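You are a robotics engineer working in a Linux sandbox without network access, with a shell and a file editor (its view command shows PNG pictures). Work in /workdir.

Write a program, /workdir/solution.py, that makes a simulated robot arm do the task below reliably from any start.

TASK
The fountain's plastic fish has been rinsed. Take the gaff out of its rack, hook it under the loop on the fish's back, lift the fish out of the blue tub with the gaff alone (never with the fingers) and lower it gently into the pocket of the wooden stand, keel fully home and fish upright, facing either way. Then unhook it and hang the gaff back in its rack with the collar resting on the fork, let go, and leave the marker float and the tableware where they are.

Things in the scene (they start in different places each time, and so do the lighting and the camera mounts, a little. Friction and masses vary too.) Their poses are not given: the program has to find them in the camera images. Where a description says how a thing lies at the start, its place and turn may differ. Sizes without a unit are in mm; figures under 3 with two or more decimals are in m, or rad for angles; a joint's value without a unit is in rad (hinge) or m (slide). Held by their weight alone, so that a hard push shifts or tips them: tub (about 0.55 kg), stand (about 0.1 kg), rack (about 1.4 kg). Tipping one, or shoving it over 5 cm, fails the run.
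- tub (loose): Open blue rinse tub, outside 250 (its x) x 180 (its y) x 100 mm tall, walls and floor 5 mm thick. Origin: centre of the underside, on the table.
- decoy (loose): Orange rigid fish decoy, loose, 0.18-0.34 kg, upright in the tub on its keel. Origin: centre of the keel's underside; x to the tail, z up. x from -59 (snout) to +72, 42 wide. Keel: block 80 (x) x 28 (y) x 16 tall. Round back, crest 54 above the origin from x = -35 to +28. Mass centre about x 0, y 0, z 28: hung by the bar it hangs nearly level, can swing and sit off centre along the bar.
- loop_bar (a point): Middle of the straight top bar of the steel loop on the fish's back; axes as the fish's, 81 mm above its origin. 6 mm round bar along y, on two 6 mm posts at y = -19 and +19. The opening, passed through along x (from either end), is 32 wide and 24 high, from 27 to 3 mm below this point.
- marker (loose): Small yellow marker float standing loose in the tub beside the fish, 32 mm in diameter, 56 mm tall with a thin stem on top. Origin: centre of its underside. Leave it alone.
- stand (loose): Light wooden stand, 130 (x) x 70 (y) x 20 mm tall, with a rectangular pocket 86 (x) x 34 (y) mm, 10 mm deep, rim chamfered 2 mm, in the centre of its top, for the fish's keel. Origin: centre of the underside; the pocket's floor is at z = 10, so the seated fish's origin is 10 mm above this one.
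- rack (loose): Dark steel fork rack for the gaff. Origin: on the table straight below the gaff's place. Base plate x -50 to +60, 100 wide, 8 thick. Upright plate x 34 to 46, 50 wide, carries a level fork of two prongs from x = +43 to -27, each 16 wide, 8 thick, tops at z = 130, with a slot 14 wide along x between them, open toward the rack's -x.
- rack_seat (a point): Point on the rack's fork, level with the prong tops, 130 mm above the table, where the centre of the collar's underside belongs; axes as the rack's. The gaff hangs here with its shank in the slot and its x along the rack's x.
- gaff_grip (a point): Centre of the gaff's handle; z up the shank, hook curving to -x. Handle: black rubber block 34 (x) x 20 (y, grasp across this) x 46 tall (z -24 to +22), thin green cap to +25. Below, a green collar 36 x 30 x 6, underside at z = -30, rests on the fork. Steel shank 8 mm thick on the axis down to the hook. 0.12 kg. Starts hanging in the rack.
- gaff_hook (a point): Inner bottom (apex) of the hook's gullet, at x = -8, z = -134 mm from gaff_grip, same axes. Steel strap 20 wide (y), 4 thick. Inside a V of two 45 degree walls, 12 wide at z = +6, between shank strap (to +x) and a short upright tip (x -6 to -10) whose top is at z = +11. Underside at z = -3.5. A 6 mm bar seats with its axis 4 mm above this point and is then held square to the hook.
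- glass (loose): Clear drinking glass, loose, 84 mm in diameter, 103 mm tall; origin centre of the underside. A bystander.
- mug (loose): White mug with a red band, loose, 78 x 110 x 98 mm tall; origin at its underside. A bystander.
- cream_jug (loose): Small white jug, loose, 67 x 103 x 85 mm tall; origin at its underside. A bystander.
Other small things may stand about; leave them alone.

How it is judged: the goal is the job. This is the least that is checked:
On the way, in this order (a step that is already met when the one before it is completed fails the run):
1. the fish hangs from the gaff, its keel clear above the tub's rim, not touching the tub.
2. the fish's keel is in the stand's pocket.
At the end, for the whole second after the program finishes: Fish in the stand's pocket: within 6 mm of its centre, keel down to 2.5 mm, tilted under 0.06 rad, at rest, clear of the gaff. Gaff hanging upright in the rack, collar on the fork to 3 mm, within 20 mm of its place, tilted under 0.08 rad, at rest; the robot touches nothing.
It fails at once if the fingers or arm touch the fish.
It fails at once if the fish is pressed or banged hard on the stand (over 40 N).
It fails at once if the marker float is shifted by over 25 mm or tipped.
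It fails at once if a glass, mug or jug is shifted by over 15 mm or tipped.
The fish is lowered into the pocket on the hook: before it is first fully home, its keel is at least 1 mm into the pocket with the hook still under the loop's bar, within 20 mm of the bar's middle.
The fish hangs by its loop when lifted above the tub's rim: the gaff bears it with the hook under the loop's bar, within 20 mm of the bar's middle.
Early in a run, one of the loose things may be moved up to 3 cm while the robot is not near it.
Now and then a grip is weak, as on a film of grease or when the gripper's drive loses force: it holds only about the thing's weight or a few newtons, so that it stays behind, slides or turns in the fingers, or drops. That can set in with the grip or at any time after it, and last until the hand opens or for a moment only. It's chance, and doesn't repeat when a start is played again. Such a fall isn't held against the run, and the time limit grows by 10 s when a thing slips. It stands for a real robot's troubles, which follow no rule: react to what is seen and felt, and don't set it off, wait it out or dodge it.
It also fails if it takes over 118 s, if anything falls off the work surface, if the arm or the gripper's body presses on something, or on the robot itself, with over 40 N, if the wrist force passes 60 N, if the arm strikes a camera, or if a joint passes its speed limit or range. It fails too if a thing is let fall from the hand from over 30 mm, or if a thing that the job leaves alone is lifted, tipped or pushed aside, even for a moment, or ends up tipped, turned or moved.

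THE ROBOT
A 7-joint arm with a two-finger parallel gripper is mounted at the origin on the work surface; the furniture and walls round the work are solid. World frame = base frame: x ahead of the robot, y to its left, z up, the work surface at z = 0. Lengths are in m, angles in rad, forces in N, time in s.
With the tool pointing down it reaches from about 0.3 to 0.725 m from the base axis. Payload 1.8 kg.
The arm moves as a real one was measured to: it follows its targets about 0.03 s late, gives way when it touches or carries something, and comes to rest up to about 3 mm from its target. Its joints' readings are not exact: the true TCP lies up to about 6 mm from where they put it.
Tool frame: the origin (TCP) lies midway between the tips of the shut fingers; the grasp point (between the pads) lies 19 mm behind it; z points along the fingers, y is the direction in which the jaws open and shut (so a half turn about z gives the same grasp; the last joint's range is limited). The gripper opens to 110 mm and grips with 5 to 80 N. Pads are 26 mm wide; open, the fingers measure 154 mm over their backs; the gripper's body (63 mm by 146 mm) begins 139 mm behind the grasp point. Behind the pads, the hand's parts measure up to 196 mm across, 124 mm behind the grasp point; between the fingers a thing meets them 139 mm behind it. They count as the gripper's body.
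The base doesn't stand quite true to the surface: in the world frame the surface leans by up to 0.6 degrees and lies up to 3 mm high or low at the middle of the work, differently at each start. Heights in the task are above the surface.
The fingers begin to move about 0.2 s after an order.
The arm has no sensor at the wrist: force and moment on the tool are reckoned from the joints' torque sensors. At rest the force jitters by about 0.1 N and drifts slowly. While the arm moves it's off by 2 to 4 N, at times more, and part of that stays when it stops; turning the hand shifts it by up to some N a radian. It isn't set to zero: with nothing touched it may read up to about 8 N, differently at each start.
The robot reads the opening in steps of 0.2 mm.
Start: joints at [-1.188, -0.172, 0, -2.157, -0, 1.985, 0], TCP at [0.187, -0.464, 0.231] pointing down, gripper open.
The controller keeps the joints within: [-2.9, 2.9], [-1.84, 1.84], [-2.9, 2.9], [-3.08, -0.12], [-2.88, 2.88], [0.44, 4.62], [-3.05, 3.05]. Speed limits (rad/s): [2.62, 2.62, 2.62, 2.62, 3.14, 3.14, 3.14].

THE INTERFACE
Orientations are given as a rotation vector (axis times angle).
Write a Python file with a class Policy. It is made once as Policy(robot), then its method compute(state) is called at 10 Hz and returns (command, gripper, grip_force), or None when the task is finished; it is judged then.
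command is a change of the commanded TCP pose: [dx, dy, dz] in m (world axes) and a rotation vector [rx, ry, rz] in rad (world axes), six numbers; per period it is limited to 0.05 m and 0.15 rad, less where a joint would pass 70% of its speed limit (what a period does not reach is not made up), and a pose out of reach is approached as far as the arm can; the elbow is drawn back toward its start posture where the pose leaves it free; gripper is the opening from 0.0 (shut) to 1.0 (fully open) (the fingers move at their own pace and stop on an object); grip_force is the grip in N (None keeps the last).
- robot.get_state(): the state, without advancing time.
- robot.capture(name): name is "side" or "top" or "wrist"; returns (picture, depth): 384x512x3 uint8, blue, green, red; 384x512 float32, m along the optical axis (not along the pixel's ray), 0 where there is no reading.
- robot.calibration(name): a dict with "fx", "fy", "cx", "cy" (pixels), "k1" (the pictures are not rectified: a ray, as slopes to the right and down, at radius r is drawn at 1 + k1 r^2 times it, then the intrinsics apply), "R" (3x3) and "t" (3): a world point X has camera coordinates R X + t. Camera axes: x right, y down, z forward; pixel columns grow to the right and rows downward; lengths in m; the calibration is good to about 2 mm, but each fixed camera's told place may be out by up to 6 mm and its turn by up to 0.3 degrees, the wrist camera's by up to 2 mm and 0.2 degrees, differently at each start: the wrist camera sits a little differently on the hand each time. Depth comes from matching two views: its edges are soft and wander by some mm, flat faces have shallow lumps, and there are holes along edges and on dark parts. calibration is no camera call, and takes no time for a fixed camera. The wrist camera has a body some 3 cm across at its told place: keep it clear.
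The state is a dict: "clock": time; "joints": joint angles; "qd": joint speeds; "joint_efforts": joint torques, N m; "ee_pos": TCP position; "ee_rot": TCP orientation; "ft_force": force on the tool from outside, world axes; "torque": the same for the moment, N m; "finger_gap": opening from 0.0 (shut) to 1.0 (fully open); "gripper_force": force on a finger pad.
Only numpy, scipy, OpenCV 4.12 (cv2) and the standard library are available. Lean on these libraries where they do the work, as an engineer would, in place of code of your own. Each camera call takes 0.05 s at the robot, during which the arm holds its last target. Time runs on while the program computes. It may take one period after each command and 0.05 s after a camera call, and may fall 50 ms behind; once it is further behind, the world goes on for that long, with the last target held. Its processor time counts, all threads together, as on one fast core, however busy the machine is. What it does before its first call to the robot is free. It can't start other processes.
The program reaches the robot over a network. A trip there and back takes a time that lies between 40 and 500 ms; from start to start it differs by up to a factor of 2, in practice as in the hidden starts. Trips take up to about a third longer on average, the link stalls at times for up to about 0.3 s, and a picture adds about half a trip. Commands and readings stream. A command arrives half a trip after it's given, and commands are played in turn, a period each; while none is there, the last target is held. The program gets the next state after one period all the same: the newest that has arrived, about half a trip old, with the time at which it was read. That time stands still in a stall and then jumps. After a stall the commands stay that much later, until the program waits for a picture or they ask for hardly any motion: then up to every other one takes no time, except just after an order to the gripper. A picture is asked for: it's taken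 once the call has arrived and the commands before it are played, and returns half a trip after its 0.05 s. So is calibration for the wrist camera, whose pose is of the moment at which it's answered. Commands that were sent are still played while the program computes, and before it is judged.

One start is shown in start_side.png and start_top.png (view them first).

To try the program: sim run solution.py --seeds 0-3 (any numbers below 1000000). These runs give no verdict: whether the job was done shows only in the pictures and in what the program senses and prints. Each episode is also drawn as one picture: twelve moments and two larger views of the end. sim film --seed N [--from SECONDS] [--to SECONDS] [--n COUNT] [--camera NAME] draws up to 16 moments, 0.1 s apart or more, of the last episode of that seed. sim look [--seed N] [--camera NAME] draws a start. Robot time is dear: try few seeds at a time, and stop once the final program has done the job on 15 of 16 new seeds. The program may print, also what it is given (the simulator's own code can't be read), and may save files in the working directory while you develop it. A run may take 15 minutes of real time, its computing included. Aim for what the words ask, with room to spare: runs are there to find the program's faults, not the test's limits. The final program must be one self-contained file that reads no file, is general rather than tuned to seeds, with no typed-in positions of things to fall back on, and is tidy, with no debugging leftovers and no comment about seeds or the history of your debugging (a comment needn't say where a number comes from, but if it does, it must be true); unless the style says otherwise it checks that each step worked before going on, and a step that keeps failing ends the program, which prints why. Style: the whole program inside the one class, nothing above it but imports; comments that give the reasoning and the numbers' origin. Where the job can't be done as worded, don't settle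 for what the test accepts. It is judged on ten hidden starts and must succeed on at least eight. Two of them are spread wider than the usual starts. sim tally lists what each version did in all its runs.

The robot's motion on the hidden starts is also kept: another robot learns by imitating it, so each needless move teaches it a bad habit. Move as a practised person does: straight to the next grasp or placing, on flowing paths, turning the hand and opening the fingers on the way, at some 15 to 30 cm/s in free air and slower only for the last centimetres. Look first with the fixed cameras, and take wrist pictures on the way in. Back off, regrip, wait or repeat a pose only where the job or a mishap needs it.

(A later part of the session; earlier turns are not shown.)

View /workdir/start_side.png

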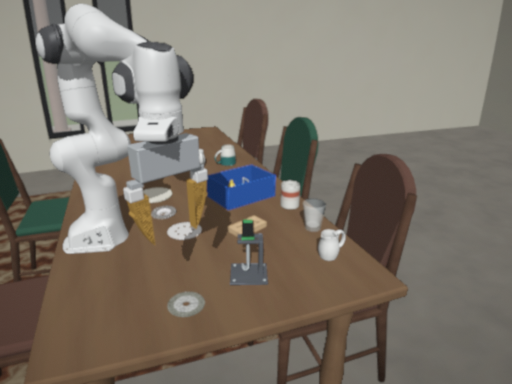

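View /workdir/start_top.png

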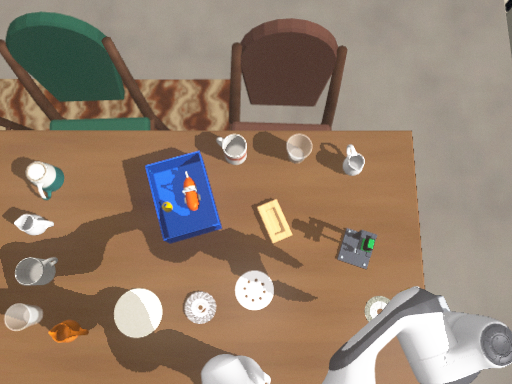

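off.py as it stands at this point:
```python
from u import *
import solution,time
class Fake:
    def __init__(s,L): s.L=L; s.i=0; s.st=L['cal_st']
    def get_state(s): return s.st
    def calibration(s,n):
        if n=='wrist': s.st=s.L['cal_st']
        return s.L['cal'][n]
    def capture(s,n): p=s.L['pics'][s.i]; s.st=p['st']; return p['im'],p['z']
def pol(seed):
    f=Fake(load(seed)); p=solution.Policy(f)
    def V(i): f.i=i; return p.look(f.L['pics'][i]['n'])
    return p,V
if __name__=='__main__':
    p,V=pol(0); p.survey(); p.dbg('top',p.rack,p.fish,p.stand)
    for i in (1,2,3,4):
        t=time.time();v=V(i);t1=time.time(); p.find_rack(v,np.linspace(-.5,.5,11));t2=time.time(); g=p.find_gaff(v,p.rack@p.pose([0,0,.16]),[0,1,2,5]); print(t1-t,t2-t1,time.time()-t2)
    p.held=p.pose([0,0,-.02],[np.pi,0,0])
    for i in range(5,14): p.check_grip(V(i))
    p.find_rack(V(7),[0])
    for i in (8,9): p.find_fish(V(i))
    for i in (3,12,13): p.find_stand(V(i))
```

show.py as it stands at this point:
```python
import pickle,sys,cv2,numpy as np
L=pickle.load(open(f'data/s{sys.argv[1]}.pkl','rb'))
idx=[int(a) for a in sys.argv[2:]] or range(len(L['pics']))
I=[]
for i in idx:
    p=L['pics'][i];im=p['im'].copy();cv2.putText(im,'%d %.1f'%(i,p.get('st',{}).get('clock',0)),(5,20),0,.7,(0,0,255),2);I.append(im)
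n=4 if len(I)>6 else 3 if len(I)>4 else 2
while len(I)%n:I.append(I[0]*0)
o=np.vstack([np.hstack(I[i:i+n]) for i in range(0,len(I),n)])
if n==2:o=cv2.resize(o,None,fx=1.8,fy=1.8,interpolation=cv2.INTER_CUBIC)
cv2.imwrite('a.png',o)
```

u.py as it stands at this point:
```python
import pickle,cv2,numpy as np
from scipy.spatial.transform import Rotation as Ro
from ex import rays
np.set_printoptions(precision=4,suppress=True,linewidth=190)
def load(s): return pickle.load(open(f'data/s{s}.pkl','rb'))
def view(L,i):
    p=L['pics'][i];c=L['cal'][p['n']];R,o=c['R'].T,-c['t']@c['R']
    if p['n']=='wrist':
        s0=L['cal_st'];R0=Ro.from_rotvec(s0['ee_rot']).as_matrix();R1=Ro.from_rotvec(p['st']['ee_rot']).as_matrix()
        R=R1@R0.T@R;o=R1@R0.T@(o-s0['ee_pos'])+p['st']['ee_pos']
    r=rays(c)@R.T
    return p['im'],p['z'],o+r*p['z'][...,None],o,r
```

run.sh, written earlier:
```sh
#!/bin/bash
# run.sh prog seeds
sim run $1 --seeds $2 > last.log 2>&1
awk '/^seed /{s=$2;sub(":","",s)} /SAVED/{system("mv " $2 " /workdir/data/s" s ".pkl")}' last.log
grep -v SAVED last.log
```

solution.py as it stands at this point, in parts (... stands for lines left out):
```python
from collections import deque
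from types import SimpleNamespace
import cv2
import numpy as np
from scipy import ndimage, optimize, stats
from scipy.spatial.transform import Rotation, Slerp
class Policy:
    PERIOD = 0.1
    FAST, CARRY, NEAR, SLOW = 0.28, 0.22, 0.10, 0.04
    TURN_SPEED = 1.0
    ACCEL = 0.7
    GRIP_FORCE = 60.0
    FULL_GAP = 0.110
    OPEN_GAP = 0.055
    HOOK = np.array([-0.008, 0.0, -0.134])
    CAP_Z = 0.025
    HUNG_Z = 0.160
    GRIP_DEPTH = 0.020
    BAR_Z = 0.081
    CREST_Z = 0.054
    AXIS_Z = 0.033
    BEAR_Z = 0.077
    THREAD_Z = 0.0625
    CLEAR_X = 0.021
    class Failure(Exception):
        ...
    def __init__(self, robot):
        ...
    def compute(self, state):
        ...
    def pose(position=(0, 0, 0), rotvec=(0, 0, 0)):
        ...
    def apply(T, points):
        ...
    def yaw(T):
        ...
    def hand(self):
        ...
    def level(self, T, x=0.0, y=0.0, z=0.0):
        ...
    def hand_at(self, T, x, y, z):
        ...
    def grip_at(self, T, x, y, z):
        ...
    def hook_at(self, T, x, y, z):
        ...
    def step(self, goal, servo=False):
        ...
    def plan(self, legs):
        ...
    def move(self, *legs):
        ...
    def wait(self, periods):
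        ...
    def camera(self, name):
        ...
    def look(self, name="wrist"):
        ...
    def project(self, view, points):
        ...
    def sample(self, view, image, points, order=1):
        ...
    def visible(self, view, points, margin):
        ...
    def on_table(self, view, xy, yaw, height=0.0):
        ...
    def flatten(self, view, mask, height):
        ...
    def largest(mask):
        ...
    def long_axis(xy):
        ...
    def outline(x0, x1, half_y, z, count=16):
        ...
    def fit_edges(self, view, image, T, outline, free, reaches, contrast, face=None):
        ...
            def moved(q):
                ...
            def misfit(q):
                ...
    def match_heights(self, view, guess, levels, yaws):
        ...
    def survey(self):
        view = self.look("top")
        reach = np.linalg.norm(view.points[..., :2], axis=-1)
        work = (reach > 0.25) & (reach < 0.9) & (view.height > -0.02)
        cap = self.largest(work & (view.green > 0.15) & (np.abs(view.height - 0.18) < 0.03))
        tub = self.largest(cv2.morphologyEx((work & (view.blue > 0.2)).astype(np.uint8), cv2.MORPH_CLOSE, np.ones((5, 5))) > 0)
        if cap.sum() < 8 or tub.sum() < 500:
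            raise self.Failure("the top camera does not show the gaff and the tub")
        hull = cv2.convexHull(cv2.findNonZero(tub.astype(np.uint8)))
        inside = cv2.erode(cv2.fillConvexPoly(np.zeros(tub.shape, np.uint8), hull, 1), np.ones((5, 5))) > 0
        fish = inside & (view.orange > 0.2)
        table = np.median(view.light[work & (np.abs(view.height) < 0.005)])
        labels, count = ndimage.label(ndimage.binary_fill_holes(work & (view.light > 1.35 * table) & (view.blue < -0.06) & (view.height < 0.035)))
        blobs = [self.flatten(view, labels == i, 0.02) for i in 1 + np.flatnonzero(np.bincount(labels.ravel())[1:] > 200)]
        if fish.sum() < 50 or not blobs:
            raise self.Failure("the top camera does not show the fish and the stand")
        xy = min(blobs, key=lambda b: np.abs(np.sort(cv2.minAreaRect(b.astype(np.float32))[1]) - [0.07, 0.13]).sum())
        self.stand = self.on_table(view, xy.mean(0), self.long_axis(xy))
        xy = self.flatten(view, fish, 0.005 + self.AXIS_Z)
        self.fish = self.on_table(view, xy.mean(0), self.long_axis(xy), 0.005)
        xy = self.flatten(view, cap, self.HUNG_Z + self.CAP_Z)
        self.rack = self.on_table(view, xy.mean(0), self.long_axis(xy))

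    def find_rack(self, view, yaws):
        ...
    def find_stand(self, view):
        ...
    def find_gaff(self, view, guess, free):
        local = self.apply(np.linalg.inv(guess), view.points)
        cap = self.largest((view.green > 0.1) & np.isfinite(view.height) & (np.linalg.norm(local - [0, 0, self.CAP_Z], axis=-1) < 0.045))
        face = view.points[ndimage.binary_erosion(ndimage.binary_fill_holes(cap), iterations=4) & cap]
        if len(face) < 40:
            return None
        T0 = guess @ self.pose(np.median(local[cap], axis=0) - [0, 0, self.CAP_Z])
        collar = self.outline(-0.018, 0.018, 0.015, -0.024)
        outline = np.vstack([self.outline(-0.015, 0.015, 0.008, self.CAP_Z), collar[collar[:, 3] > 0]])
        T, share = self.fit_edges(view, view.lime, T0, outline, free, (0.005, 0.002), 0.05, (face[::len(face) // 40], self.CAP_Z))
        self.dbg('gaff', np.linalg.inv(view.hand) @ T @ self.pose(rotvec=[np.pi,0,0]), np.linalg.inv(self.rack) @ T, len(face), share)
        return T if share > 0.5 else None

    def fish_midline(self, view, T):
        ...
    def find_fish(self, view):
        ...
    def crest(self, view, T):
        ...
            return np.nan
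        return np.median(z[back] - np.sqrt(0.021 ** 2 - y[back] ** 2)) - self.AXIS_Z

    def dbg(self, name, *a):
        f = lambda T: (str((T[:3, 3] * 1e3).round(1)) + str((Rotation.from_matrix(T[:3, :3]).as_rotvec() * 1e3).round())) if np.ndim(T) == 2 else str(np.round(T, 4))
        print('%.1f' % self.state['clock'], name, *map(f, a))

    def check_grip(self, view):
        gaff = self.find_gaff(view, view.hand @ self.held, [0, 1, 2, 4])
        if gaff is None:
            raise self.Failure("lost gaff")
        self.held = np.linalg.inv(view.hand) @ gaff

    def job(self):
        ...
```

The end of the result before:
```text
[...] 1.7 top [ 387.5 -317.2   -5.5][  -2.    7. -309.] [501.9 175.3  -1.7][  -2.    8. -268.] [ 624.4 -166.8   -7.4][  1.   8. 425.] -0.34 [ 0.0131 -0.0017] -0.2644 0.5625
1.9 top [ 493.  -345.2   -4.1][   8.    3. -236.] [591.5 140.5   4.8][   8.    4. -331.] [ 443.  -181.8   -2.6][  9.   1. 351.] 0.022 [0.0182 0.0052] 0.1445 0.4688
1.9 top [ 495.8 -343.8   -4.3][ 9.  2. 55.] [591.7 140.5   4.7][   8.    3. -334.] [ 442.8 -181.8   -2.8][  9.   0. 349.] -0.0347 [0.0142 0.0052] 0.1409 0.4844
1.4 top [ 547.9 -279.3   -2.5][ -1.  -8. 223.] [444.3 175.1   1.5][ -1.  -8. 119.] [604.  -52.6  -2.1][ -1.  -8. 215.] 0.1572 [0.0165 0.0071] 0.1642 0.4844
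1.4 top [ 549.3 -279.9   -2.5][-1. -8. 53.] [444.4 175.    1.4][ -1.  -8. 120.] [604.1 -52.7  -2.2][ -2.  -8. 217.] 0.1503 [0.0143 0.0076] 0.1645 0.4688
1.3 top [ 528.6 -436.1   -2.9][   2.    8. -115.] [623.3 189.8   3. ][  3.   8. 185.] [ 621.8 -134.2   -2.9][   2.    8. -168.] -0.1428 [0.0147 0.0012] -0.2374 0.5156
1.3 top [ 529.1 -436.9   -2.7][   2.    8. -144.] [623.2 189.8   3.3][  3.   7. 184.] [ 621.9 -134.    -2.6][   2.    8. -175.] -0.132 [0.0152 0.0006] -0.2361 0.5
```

```bash
cd /workdir; python3 - <<'E'
s=open('solution.py').read()
s=s.replace("self.outline(-0.015, 0.015, 0.008","self.outline(-0.013, 0.013, 0.008")
s=s.replace('''        xy = self.flatten(view, cap, self.HUNG_Z + self.CAP_Z)
        self.rack = self.on_table(view, xy.mean(0), self.long_axis(xy))
''','''        centre = self.flatten(view, cap, self.HUNG_Z + self.CAP_Z).mean(0)
        fork = view.points[work & (view.height > 0.11)][:, :2] - centre
        fork = fork[np.linalg.norm(fork, axis=1) < 0.06]
        yaw = self.long_axis(fork)
        if fork.mean(0) @ [np.cos(yaw), np.sin(yaw)] < 0:
            yaw += np.pi
        self.rack, _ = self.fit_edges(view, view.blue, self.on_table(view, centre, yaw), self.outline(-0.05, 0.06, 0.05, 0.008), [0, 1, 5], (0.015, 0.008), 0.04)
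''')
s=s.replace('''    def check_grip(''','''    def hanging(self, view):
        T = self.level(view.hand @ self.held, *self.HOOK) @ self.pose([0, 0, -self.BEAR_Z])
        x, y = self.fish_midline(view, T)
        local = self.apply(np.linalg.inv(T), view.points[np.isfinite(view.height)])
        fin = local[(local[:,0]>.06)&(local[:,0]<.08)&(abs(local[:,1])<.012)&(local[:,2]>.03)&(local[:,2]<.08)]
        self.dbg('hang', self.crest(view, T), x * 1e3, y * 1e3, np.percentile(fin,80,axis=0) if len(fin) else 0)
        return np.median(y)

    def check_grip(''')
open('solution.py','w').write(s)
E
python3 off.py | grep gaff; ./run.sh dev.py 1-2
```

```text
2.4 gaff [14.4  5.7 56.5][ 6. -3. 24.] [  0.6  -1.  159.5][-0.  0. 10.] 503 1.0
2.8 gaff [14.8  4.6 56.9][ 7. -3. 28.] [  0.5  -1.  159.3][-0. -0. 10.] 491 1.0
3.6 gaff [ 1.1 -1.1 30.1][  3.  -0. -10.] [  0.6  -0.8 159.4][-0. -0. 13.] 601 1.0
4.8 gaff [  1.3  -1.1 -20. ][ 4.  1. -6.] [  0.7  -0.8 159.4][-0. -0.  9.] 1088 1.0
6.1 gaff [  1.4   1.8 -20.4][-0.  3.  0.] [  0.6  -3.8 159.6][-6. -1.  2.] 1051 1.0
6.9 gaff [  1.4   1.8 -20.5][-0.  4. -0.] [  0.9  -3.8 174.8][-7. -3.  2.] 1051 1.0
8.2 gaff [  1.3   1.8 -20.3][-0.  3. -0.] [-59.8  -4.7 189.7][-7.  1.  2.] 1053 1.0
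12.2 gaff [  1.3   1.9 -20.4][-0. -1. -0.] [-59.  498.2 273.8][ -4.   3. -86.] 1047 1.0
13.1 gaff [  1.3   1.9 -20.4][-0.  1. -0.] [-49.  497.4 233.3][ -4.   2. -85.] 1052 1.0
13.9 gaff [  1.2   1.9 -20.3][-0.  1. -0.] [ 11.8 492.7 233.4][ -3.   1. -86.] 1049 1.0
14.7 gaff [  1.2   1.9 -20.3][-0.  2. -0.] [ 11.2 492.3 197.2][ -3.  -0. -85.] 1046 1.0
17.8 gaff [  1.4   1.8 -20.4][-0.  5. -0.] [ 76.  191.2 285. ][ -8.  -4. 352.] 1050 1.0
18.7 gaff [  1.4   1.8 -20.3][-0.  4. -0.] [ 75.9 191.7 234.4][ -6.  -0. 353.] 1049 1.0
seed 1: ran (24.47 s, 0.39 s of it while the program computed)
  peaks (forces smoothed over 0.04 s; joint_speed as a share of its limit): {'wrist_N': 6.08, 'joint_speed': 0.26}
  printed:
    0.5 top [ 527.8 -437.4   -2.9][   2.    9. -237.] [623.3 189.8   3. ][  3.   8. 185.] [ 621.8 -134.2   -2.9][   2.    8. -168.]
    2.9 rack [ 530.6 -450.3    1.4][  -5.    8. -235.] [ 532.8 -450.9    1.4][  -5.    8. -237.] 0.4012 0.7812
    2.9 gaff [23.   9.4 51.7][ -4. -10. -10.] [ -0.8   0.6 160.1][ 0. -0.  6.] 543 1.0
    5.2 gaff [ -0.1  -0.2 -19.8][ 0. -3.  0.] [ -1.7   1.1 172.3][ 3. -4.  4.] 1048 1.0
    9.1 gaff [ -0.1  -0.2 -20. ][ 0. -7.  0.] [-74.3 636.7 259.3][  5.  -5. 420.] 1045 1.0
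    9.1 fish [636.1 182.5   2.9][  0.   6. 192.] [636.6 182.4   2.9][  0.   6. 230.] 198 0.0829 26 1.0 0.0015
    11.6 gaff [ -0.1  -0.2 -20. ][ 0. -5. -0.] [-38.9 642.1 226.4][  2. -12. 424.] 1051 1.0
    11.6 hang -0.0007 [ 0. 18. 20. 22. 24. 26. 28. 30. 32. 34. 36. 38. 40. 42. 44. 46. 48.] [-1.9  0.  -1.5 -1.5 -1.4 -1.5 -1.5 -1.5 -1.5 -1.4 -1.5 -1.5 -1.5 -1.4 -1.4 -1.4 -1.5] [ 0.0682 -0.0009  0.0517]
    14.8 gaff [ -0.1  -0.2 -20. ][ 0. -4. -0.] [ 22.  330.1 247. ][ 5. -7. 67.] 1043 1.0
    14.8 hang -0.0004 [ 0.  2. 18. 20. 22. 24. 26. 28. 30. 32. 34. 36. 38. 40. 42. 44. 46. 48.] [-1.6 -1.3 -0.7 -1.1 -1.  -1.  -1.  -1.1 -1.1 -0.9 -0.9 -0.9 -0.9 -0.9 -0.9 -1.3 -1.1 -1. ] [ 0.0681 -0.0013  0.0515]
    14.8 stand [ 650.7 -154.7    1. ][  -1.    3. -173.] [ 652.7 -155.6    1. ][  -1.    3. -168.] 0.2133 0.625
    16.5 gaff [ -0.1  -0.2 -19.9][ 0. -6. -0.] [ 54.6 316.3 219.4][ 6. -4. 61.] 1040 1.0
    16.5 seated -0.0001 0.0008
    16.5 stand [ 649.8 -155.5   -0.3][  -2.    5. -172.] [ 650.7 -154.7   -0.3][  -2.    5. -173.] 0.0714 0.5417
    20.2 gaff [ -0.1  -0.1 -19.8][ 0. -5.  0.] [-49.3  -0.1 190.8][ 4. -8.  0.] 1050 1.0
    20.2 rack [ 531.6 -450.     1.9][  -4.    5. -236.] [ 533.  -448.8    1.9][  -4.    5. -235.] 0.4206 0.7344
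    23.1 gaff [-1.2 -0.1 52.3][-4. -7.  6.] [ -1.2   0.3 159.1][-0. -0. -5.] 507 1.0
seed 2: ran (10.03 s, 0.14 s of it while the program computed)
  peaks (forces smoothed over 0.04 s; joint_speed as a share of its limit): {'wrist_N': 2.65, 'joint_speed': 0.23}
  printed:
    0.4 top [ 449.8 -303.7    4.5][  9.  -3. -73.] [521.1 211.3  14.4][   9.   -1. -310.] [ 580.9 -136.8    6.4][  9.  -3. -54.]
    2.8 rack [ 444.7 -311.5   -4.1][  4.  -5. -85.] [ 447.2 -311.5   -4.1][  4.  -5. -73.] 0.4076 0.7812
    2.8 gaff [12.6  6.9 63.1][  5.   1. -11.] [ -1.6  -0.2 160.6][ 0. -0. 21.] 480 1.0
    5.1 gaff [-0.8  1.5 -7.1][-0.  4.  0.] [ -2.8  -2.3 160.9][-7. -1. 21.] 949 1.0
    8.7 gaff [3.  1.6 2.1][-0. 10. -0.] [ 20.4 531.3 260.9][  -3.   -2. -226.] 797 0.975
    Stopped: no fish
seed 1 drawn, picture: /workdir/pics/film_9_1.png
seed 2 drawn, picture: /workdir/pics/film_9_2.png
2 run
```

View /workdir/pics/film_9_1.png

```bash
cd /workdir; python3 show.py 1 4 5 6 7; cp a.png b.png; python3 show.py 2; cat > st.py <<'E'
from u import *
import sys
L=load(sys.argv[1]);a,b=map(float,sys.argv[2:4])
for st,g,tr,gap in L['st']:
    if a<=st['clock']<=b: print('%.2f'%st['clock'],(g[:3,3]*1e3).round(1),(st['ee_pos']*1e3).round(1),(tr*1e3).round(1),st['ft_force'].round(1),'%.1f %.1f'%(st['finger_gap']*110,st['gripper_force']))
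E
python3 st.py 2 4 6.5; echo; python3 st.py 1 9 18
```

View /workdir/a.png

View /workdir/b.png

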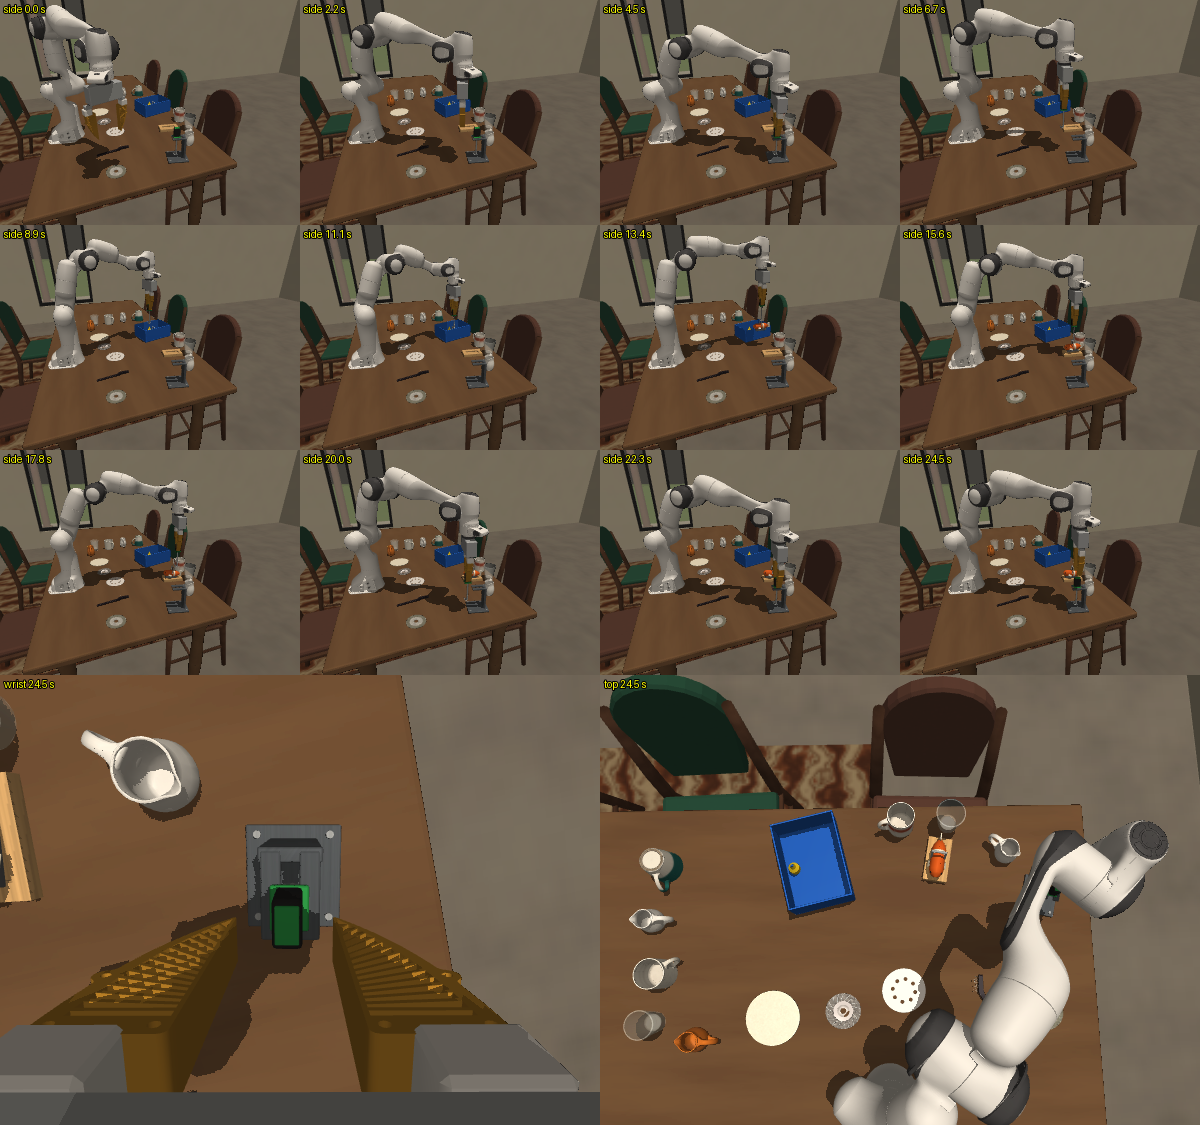

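```text
4.08 [ 442.5 -312.2  136.5] [ 442.6 -312.4  134.9] [-0.1  0.1 -0.1] [ 1.2  0.1 -3. ] 55.0 0.0
4.18 [ 442.5 -312.2  136.5] [ 443.2 -312.9  136. ] [-0.1  0.1 -0.1] [-0.3 -0.2 -1.9] 55.0 0.0
4.28 [ 442.5 -312.2  136.5] [ 443.3 -312.9  136.3] [-0.1  0.1 -0.1] [-0.2  0.6 -2.1] 48.1 0.0
4.38 [ 442.5 -312.2  136.5] [ 443.2 -313.   136.2] [-0.1  0.1 -0.1] [ 1.7 -0.5 -2.3] 17.9 60.0
4.48 [ 442.5 -312.2  137.8] [ 443.1 -313.   136.2] [-0.2  0.3 -0.1] [ 1.4  0.9 -0.9] 17.9 60.0
4.58 [ 442.4 -312.2  142.5] [ 443.1 -313.   136.2] [-0.4  0.5  0. ] [ 1.4  1.2 -1.3] 18.7 24.9
4.68 [ 442.4 -312.3  147.1] [ 443.1 -313.   136.6] [-0.6  0.7  0.1] [ 1.3  0.6 -2.7] 19.5 6.1
4.78 [ 442.4 -312.3  148.5] [ 442.9 -313.1  140.5] [-0.7  0.9  0.1] [ 1.3  0.8 -5. ] 19.5 5.9
5.17 [ 441.1 -312.1  149.4] [ 441.8 -312.8  149.5] [-0.6  1.  -0.2] [ 0.6  0.3 -3.3] 19.5 5.9
5.26 [ 435.7 -311.5  153.2] [ 441.8 -312.9  149.5] [-0.7  1.2 -0.3] [ 0.6  0.4 -3.2] 19.5 5.9
5.37 [ 425.8 -310.3  160.2] [ 441.4 -313.   149.5] [-0.7  1.2 -0.3] [ 1.1  1.  -3.7] 19.5 5.9
5.47 [ 414.1 -309.   168.5] [ 436.5 -312.8  151.3] [-0.7  1.2 -0.3] [ 1.5 -0.3 -5.4] 19.5 5.9
5.57 [ 402.4 -307.6  176.9] [ 426. -312.  159.] [-0.7  1.2 -0.3] [ 0.9  1.  -4.2] 19.5 5.9
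5.67 [ 394.2 -306.6  188.2] [ 412.9 -310.   169.7] [-0.7  1.2 -0.3] [ 0.4  0.7 -4.1] 16.4 60.0
5.77 [ 391.8 -306.3  203.8] [ 400.7 -308.2  178.9] [-0.7  1.2 -0.3] [-0.6  0.1 -4. ] 16.4 60.0
5.87 [ 390.7 -306.2  223.7] [ 392.7 -307.4  188.6] [-0.7  1.2 -0.3] [-1.  -0.3 -5.6] 16.4 60.0
5.97 [ 390.  -304.5  243.3] [ 390.7 -307.2  203.4] [-0.7  1.2 -0.3] [-0.7  1.5 -6. ] 16.4 60.0
6.07 [ 390.8 -297.5  257.5] [ 391.  -307.2  224.3] [-0.7  1.2 -0.3] [-0.3  0.3 -5.2] 16.4 60.0
6.17 [ 393.  -285.4  266.7] [ 390.3 -305.5  245.7] [-0.7  1.2 -0.3] [-0.1 -0.8 -3.4] 16.4 60.0
6.27 [ 396.9 -267.   271.1] [ 390.1 -298.6  260.5] [-0.7  1.2 -0.3] [-0.8 -2.5 -4.1] 16.4 60.0
6.37 [ 402.2 -243.1  271.1] [ 392.9 -285.   267.7] [-0.7  1.2 -0.3] [-1.3 -1.2 -4.5] 16.4 60.0
6.47 [ 408.1 -216.9  270.6] [ 398.4 -265.3  271.3] [-0.7  1.2 -0.3] [-1.6 -1.1 -4.2] 16.4 60.0

9.19 [609.4 186.2 237. ] [608.9 186.3 237.7] [0.8 0.6 1.1] [ 1.7  2.  -1.4] 17.9 60.0
9.29 [616.1 186.4 235.5] [608.9 186.  237.7] [0.8 0.6 1. ] [ 1.4  3.  -1.7] 17.9 60.0
9.39 [628.3 186.8 232.9] [609.6 185.4 237.5] [0.8 0.6 1. ] [ 0.1  2.5 -1.9] 17.9 60.0
9.49 [642.7 187.2 229.7] [614.7 185.8 236.6] [0.8 0.6 1. ] [ 0.4  2.4 -1.6] 17.9 60.0
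9.59 [655.7 187.6 226.4] [626.4 186.8 233.7] [0.8 0.6 1. ] [ 0.2  3.9 -1. ] 17.9 60.0
9.69 [663.6 187.9 219. ] [642.2 186.8 228.9] [0.8 0.6 0.9] [ 2.1  3.8 -1.3] 17.9 60.0
9.79 [665.4 188.  209. ] [656.5 187.  224.3] [0.8 0.7 1.1] [ 0.8  2.  -2. ] 17.9 60.0
9.89 [665.3 187.9 199. ] [664.9 187.5 218.8] [1.  0.9 1.3] [ 2.2  3.5 -1.7] 17.9 60.0
9.99 [665.3 187.9 189.3] [666.  187.4 209.8] [0.6 0.9 1.2] [ 1.4  2.4 -2.5] 17.9 60.0
10.09 [664.3 187.8 181.6] [666.1 187.3 199.8] [0.4 1.1 1.2] [ 2.   2.9 -1.6] 17.9 60.0
10.19 [659.9 186.9 179.3] [665.5 187.4 190.1] [0.2 1.2 1.2] [ 3.2  3.4 -1.4] 17.9 60.0
10.29 [655.8 186.1 179.3] [664.6 187.2 181.6] [0.2 1.4 1.2] [ 2.   2.9 -2.4] 17.9 60.0
10.39 [652.  185.4 179.4] [662.4 187.1 177.1] [0.1 1.5 1.2] [ 2.6  2.8 -2.7] 17.9 60.0
10.49 [648.1 184.6 179.4] [657.4 186.3 178.6] [-0.2  1.5  1.7] [ 2.7  4.1 -1.1] 17.9 60.0
10.59 [644.9 184.  181.4] [652.4 185.6 181.5] [-0.3  1.5  1.9] [ 2.3  3.1 -1.9] 17.9 60.0
10.69 [644.6 183.9 185.3] [648.3 184.9 181.4] [-0.3  1.5  1.4] [ 1.9  2.9 -2.7] 17.9 60.0
10.79 [644.6 183.9 189.2] [645.4 184.1 181.3] [-0.5  1.4  1. ] [ 2.4  2.5 -2.4] 17.9 60.0
10.89 [644.7 183.9 193.2] [645.3 184.1 185. ] [-0.5  1.4  1. ] [ 3.   3.2 -2.3] 17.9 60.0
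10.99 [644.7 183.9 197.2] [645.2 184.1 189.3] [-0.6  1.4  1. ] [ 2.2  3.5 -2.5] 17.9 60.0
11.08 [644.7 183.9 201.1] [644.9 183.9 192.4] [-0.8  1.3  0.9] [ 2.   3.6 -2.9] 17.9 60.0
11.19 [644.7 183.9 204.5] [645.1 184.  196.3] [-0.8  1.3  0.9] [ 2.   2.8 -4.2] 17.9 60.0
11.29 [644.7 183.9 205.9] [644.4 183.8 198.8] [-1.   1.3  0.9] [ 1.5  1.4 -6.2] 17.9 60.0
11.70 [644.7 183.9 207.7] [644.1 183.8 204.5] [-0.8  1.3  0.9] [ 2.2  2.  -5.4] 17.9 60.0
11.80 [644.8 184.  214.6] [644.1 183.7 204.5] [-0.7  1.4  0.9] [ 2.2  2.1 -5.6] 17.9 60.0
11.90 [644.9 184.  228.4] [644.4 183.7 205. ] [-0.7  1.4  0.9] [ 2.3  2.  -6.7] 17.9 60.0
11.99 [645.  184.  247.9] [645.  183.8 209.1] [-0.7  1.4  0.9] [ 1.7  2.5 -7.9] 17.9 60.0
12.10 [645.1 184.  269.7] [645.7 184.1 223.2] [-0.7  1.4  0.9] [ 1.8  2.6 -7.6] 17.9 60.0
12.20 [645.2 183.7 290. ] [645.7 184.  244.5] [-0.7  1.4  0.9] [ 1.4  3.2 -5.8] 17.9 60.0
12.30 [645.1 179.2 305.5] [645.1 183.8 268.4] [-0.7  1.4  0.9] [ 2.3  2.7 -3.4] 17.9 60.0
12.40 [644.7 169.5 314.8] [644.1 183.2 290. ] [-0.7  1.4  0.9] [ 1.6  3.4 -3.8] 17.9 60.0
12.50 [644.1 154.  318.8] [643.8 180.1 305.9] [-0.7  1.4  0.9] [ 1.2  5.1 -2.7] 17.9 60.0
12.60 [643.2 134.3 318.8] [644.4 170.8 314.8] [-0.7  1.4  0.9] [ 0.9  5.5 -3.1] 17.9 60.0
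12.70 [642.4 113.5 318.8] [645.3 155.2 317.8] [-0.7  1.4  0.9] [ 1.5  5.1 -4.2] 17.9 60.0
12.80 [641.5  92.7 318.7] [644.1 134.  318.1] [-0.7  1.4  0.9] [ 1.8  3.9 -5.4] 17.9 60.0
12.90 [640.6  71.8 318.7] [642.6 111.6 317.9] [-0.7  1.4  0.9] [ 2.9  3.3 -5.7] 17.9 60.0
13.00 [639.7  51.  318.6] [641.4  90.9 317.9] [-0.7  1.4  0.9] [ 1.5  1.4 -4.1] 17.9 60.0
13.10 [638.8  30.1 318.6] [640.4  70.9 317.7] [-0.7  1.4  0.9] [ 0.9  3.5 -5. ] 17.9 60.0
13.20 [637.9   9.3 318.5] [639.6  50.  317.4] [-0.7  1.4  0.9] [ 1.   3.7 -4.1] 17.9 60.0
13.30 [637.  -11.5 318.5] [638.6  28.7 317.2] [-0.7  1.4  0.9] [ 1.4  3.2 -4.7] 17.9 60.0
13.40 [636.2 -32.4 318.4] [637.5   7.8 317.2] [-0.7  1.4  0.9] [ 1.9  1.5 -4.3] 17.9 60.0
13.50 [635.3 -53.2 318.4] [636.5 -12.7 317.2] [-0.7  1.4  0.9] [ 1.8  3.4 -3.7] 17.9 60.0
13.60 [634.4 -74.1 318.3] [635.6 -33.5 317. ] [-0.7  1.4  0.9] [ 2.4  2.7 -4.7] 17.9 60.0
13.69 [633.5 -94.8 317.9] [634.4 -52.7 317. ] [-0.7  1.4  0.9] [ 1.8  3.5 -5.2] 17.9 60.0
13.80 [ 632.7 -113.   313.6] [632.3 -75.2 317. ] [-0.7  1.4  0.9] [ 3.1  1.6 -5.2] 17.9 60.0
13.90 [ 632.1 -125.7  304.1] [631.  -95.7 316.6] [-0.7  1.4  0.9] [ 1.   2.6 -4.9] 17.9 60.0
14.00 [ 631.6 -132.9  289.6] [ 630.2 -114.6  313.4] [-0.7  1.4  0.9] [ 1.8  0.8 -3.4] 17.9 60.0
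14.10 [ 631.4 -134.7  270.1] [ 630.  -128.3  304.9] [-0.7  1.4  0.9] [ 1.6 -0.1 -3.3] 17.9 60.0
14.20 [ 631.3 -134.6  250.6] [ 630.  -134.7  290. ] [-0.7  1.4  0.9] [ 2.7  1.1 -2.9] 17.9 60.0
14.30 [ 631.1 -134.6  236.8] [ 630.  -135.7  270.1] [-0.7  1.4  0.9] [ 1.6  0.2 -4.9] 17.9 60.0
14.40 [ 631.1 -134.6  229.9] [ 629.9 -134.4  248.7] [-0.3  1.7  0.9] [ 1.3  1.9 -5.3] 17.9 60.0
14.50 [ 631.1 -134.6  228.2] [ 629.7 -133.7  232.8] [0.  1.6 1. ] [ 1.4  2.3 -6.9] 17.9 60.0
15.02 [ 632.4 -135.5  227.8] [ 630.9 -133.8  226.5] [0.1 1.4 1.4] [ 2.1  1.9 -4.5] 17.9 60.0
15.12 [ 637.2 -139.1  226.4] [ 630.9 -133.8  226.5] [0.1 1.2 1.8] [ 1.9  1.9 -4.3] 17.9 60.0
15.22 [ 644.5 -144.4  224.3] [ 631.4 -134.4  226.7] [0.1 1.  2.2] [ 1.1  2.6 -5. ] 17.9 60.0
15.32 [ 652.  -149.9  222.1] [ 635.7 -137.8  226.5] [0.1 0.9 2.5] [ 1.2  2.6 -5.1] 17.9 60.0
15.42 [ 657.8 -154.2  219.6] [ 643.1 -144.3  224. ] [0.1 0.9 2.6] [ 1.7  1.8 -3.9] 17.9 60.0
15.52 [ 659.2 -155.2  215.5] [ 651.1 -151.1  220.7] [0.3 1.  2.7] [ 1.3  0.9 -5.7] 17.9 60.0
15.62 [ 659.2 -155.3  212.3] [ 657.6 -155.7  218.5] [0.6 1.2 3.1] [ 1.5  0.4 -5.3] 17.9 60.0
15.71 [ 659.2 -155.3  209.4] [ 659.9 -157.   216. ] [0.7 1.5 3. ] [ 2.1  0.8 -4.4] 17.9 60.0
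15.81 [ 659.2 -155.3  206.5] [ 659.  -155.4  213.1] [0.6 2.  2.9] [ 1.4  1.8 -5.4] 17.9 60.0
15.92 [ 659.2 -155.3  203.6] [ 659.2 -154.2  210.6] [0.6 2.  2.9] [ 0.7  2.3 -5. ] 17.9 60.0
16.02 [ 659.2 -155.3  200.7] [ 659.2 -154.   207.7] [0.6 1.7 2.9] [ 0.7  0.9 -2.4] 17.9 60.0
16.12 [ 659.2 -155.3  198.1] [ 660.3 -154.2  205.7] [0.6 1.4 2.9] [ 2.3  0.3 -1.1] 17.9 60.0
16.22 [ 659.1 -155.3  197. ] [ 659.3 -153.8  203.6] [0.3 1.2 2.9] [ 1.2  1.2 -0.5] 17.9 60.0
16.72 [ 659.1 -155.3  195.6] [ 659.3 -154.6  198.8] [0.3 1.  2.9] [ 1.3  1.3 -1. ] 17.9 60.0
16.82 [ 659.1 -155.5  192.2] [ 659.2 -154.6  198.8] [0.3 0.9 2.9] [ 1.2  1.3 -0.9] 17.9 60.0
16.92 [ 660.1 -155.9  188.6] [ 659.2 -154.7  198.4] [0.3 0.7 2.9] [ 1.2  1.3 -0.6] 17.9 60.0
17.02 [ 663.7 -156.6  187.6] [ 659.2 -155.1  195.8] [0.3 0.5 2.9] [ 1.3  0.6 -0.6] 17.9 60.0
17.12 [ 667.6 -157.3  187.6] [ 659.5 -155.6  191.4] [0.3 0.5 2.9] [ 1.   1.8 -1.9] 17.9 60.0
17.22 [ 671.5 -158.   187.6] [ 662.1 -156.3  188.6] [0.2 0.5 2.9] [ 0.6  2.7 -2.2] 17.9 60.0
17.31 [ 675.9 -158.8  187.8] [ 667.4 -157.2  188.8] [0.2 0.5 2.7] [ 2.1  1.1 -2.6] 17.9 60.0
17.42 [ 679.7 -159.4  192.1] [ 671.6 -157.9  189.6] [0.2 0.5 2.4] [ 1.8  1.6 -2.3] 17.9 60.0
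17.52 [ 679.8 -159.5  202.3] [ 675.5 -158.7  189.7] [0.2 0.5 1.9] [ 1.6  1.  -2.6] 17.9 60.0
17.62 [ 679.8 -159.6  216.4] [ 679.9 -159.5  191.8] [0.2 0.5 1.9] [ 1.9  2.1 -3.9] 17.9 60.0
17.72 [ 679.8 -159.7  231.3] [ 681.7 -160.   200.3] [0.2 0.5 1.9] [ 2.3  2.8 -4.3] 17.9 60.0
17.82 [ 678.2 -161.9  245.4] [ 681.5 -160.1  215.6] [0.2 0.5 1.9] [ 2.3  1.5 -3.1] 17.9 60.0
17.92 [ 673.3 -168.5  255.5] [ 680.8 -160.   232.9] [0.2 0.5 1.9] [ 1.9  1.5 -2.1] 17.9 60.0
```

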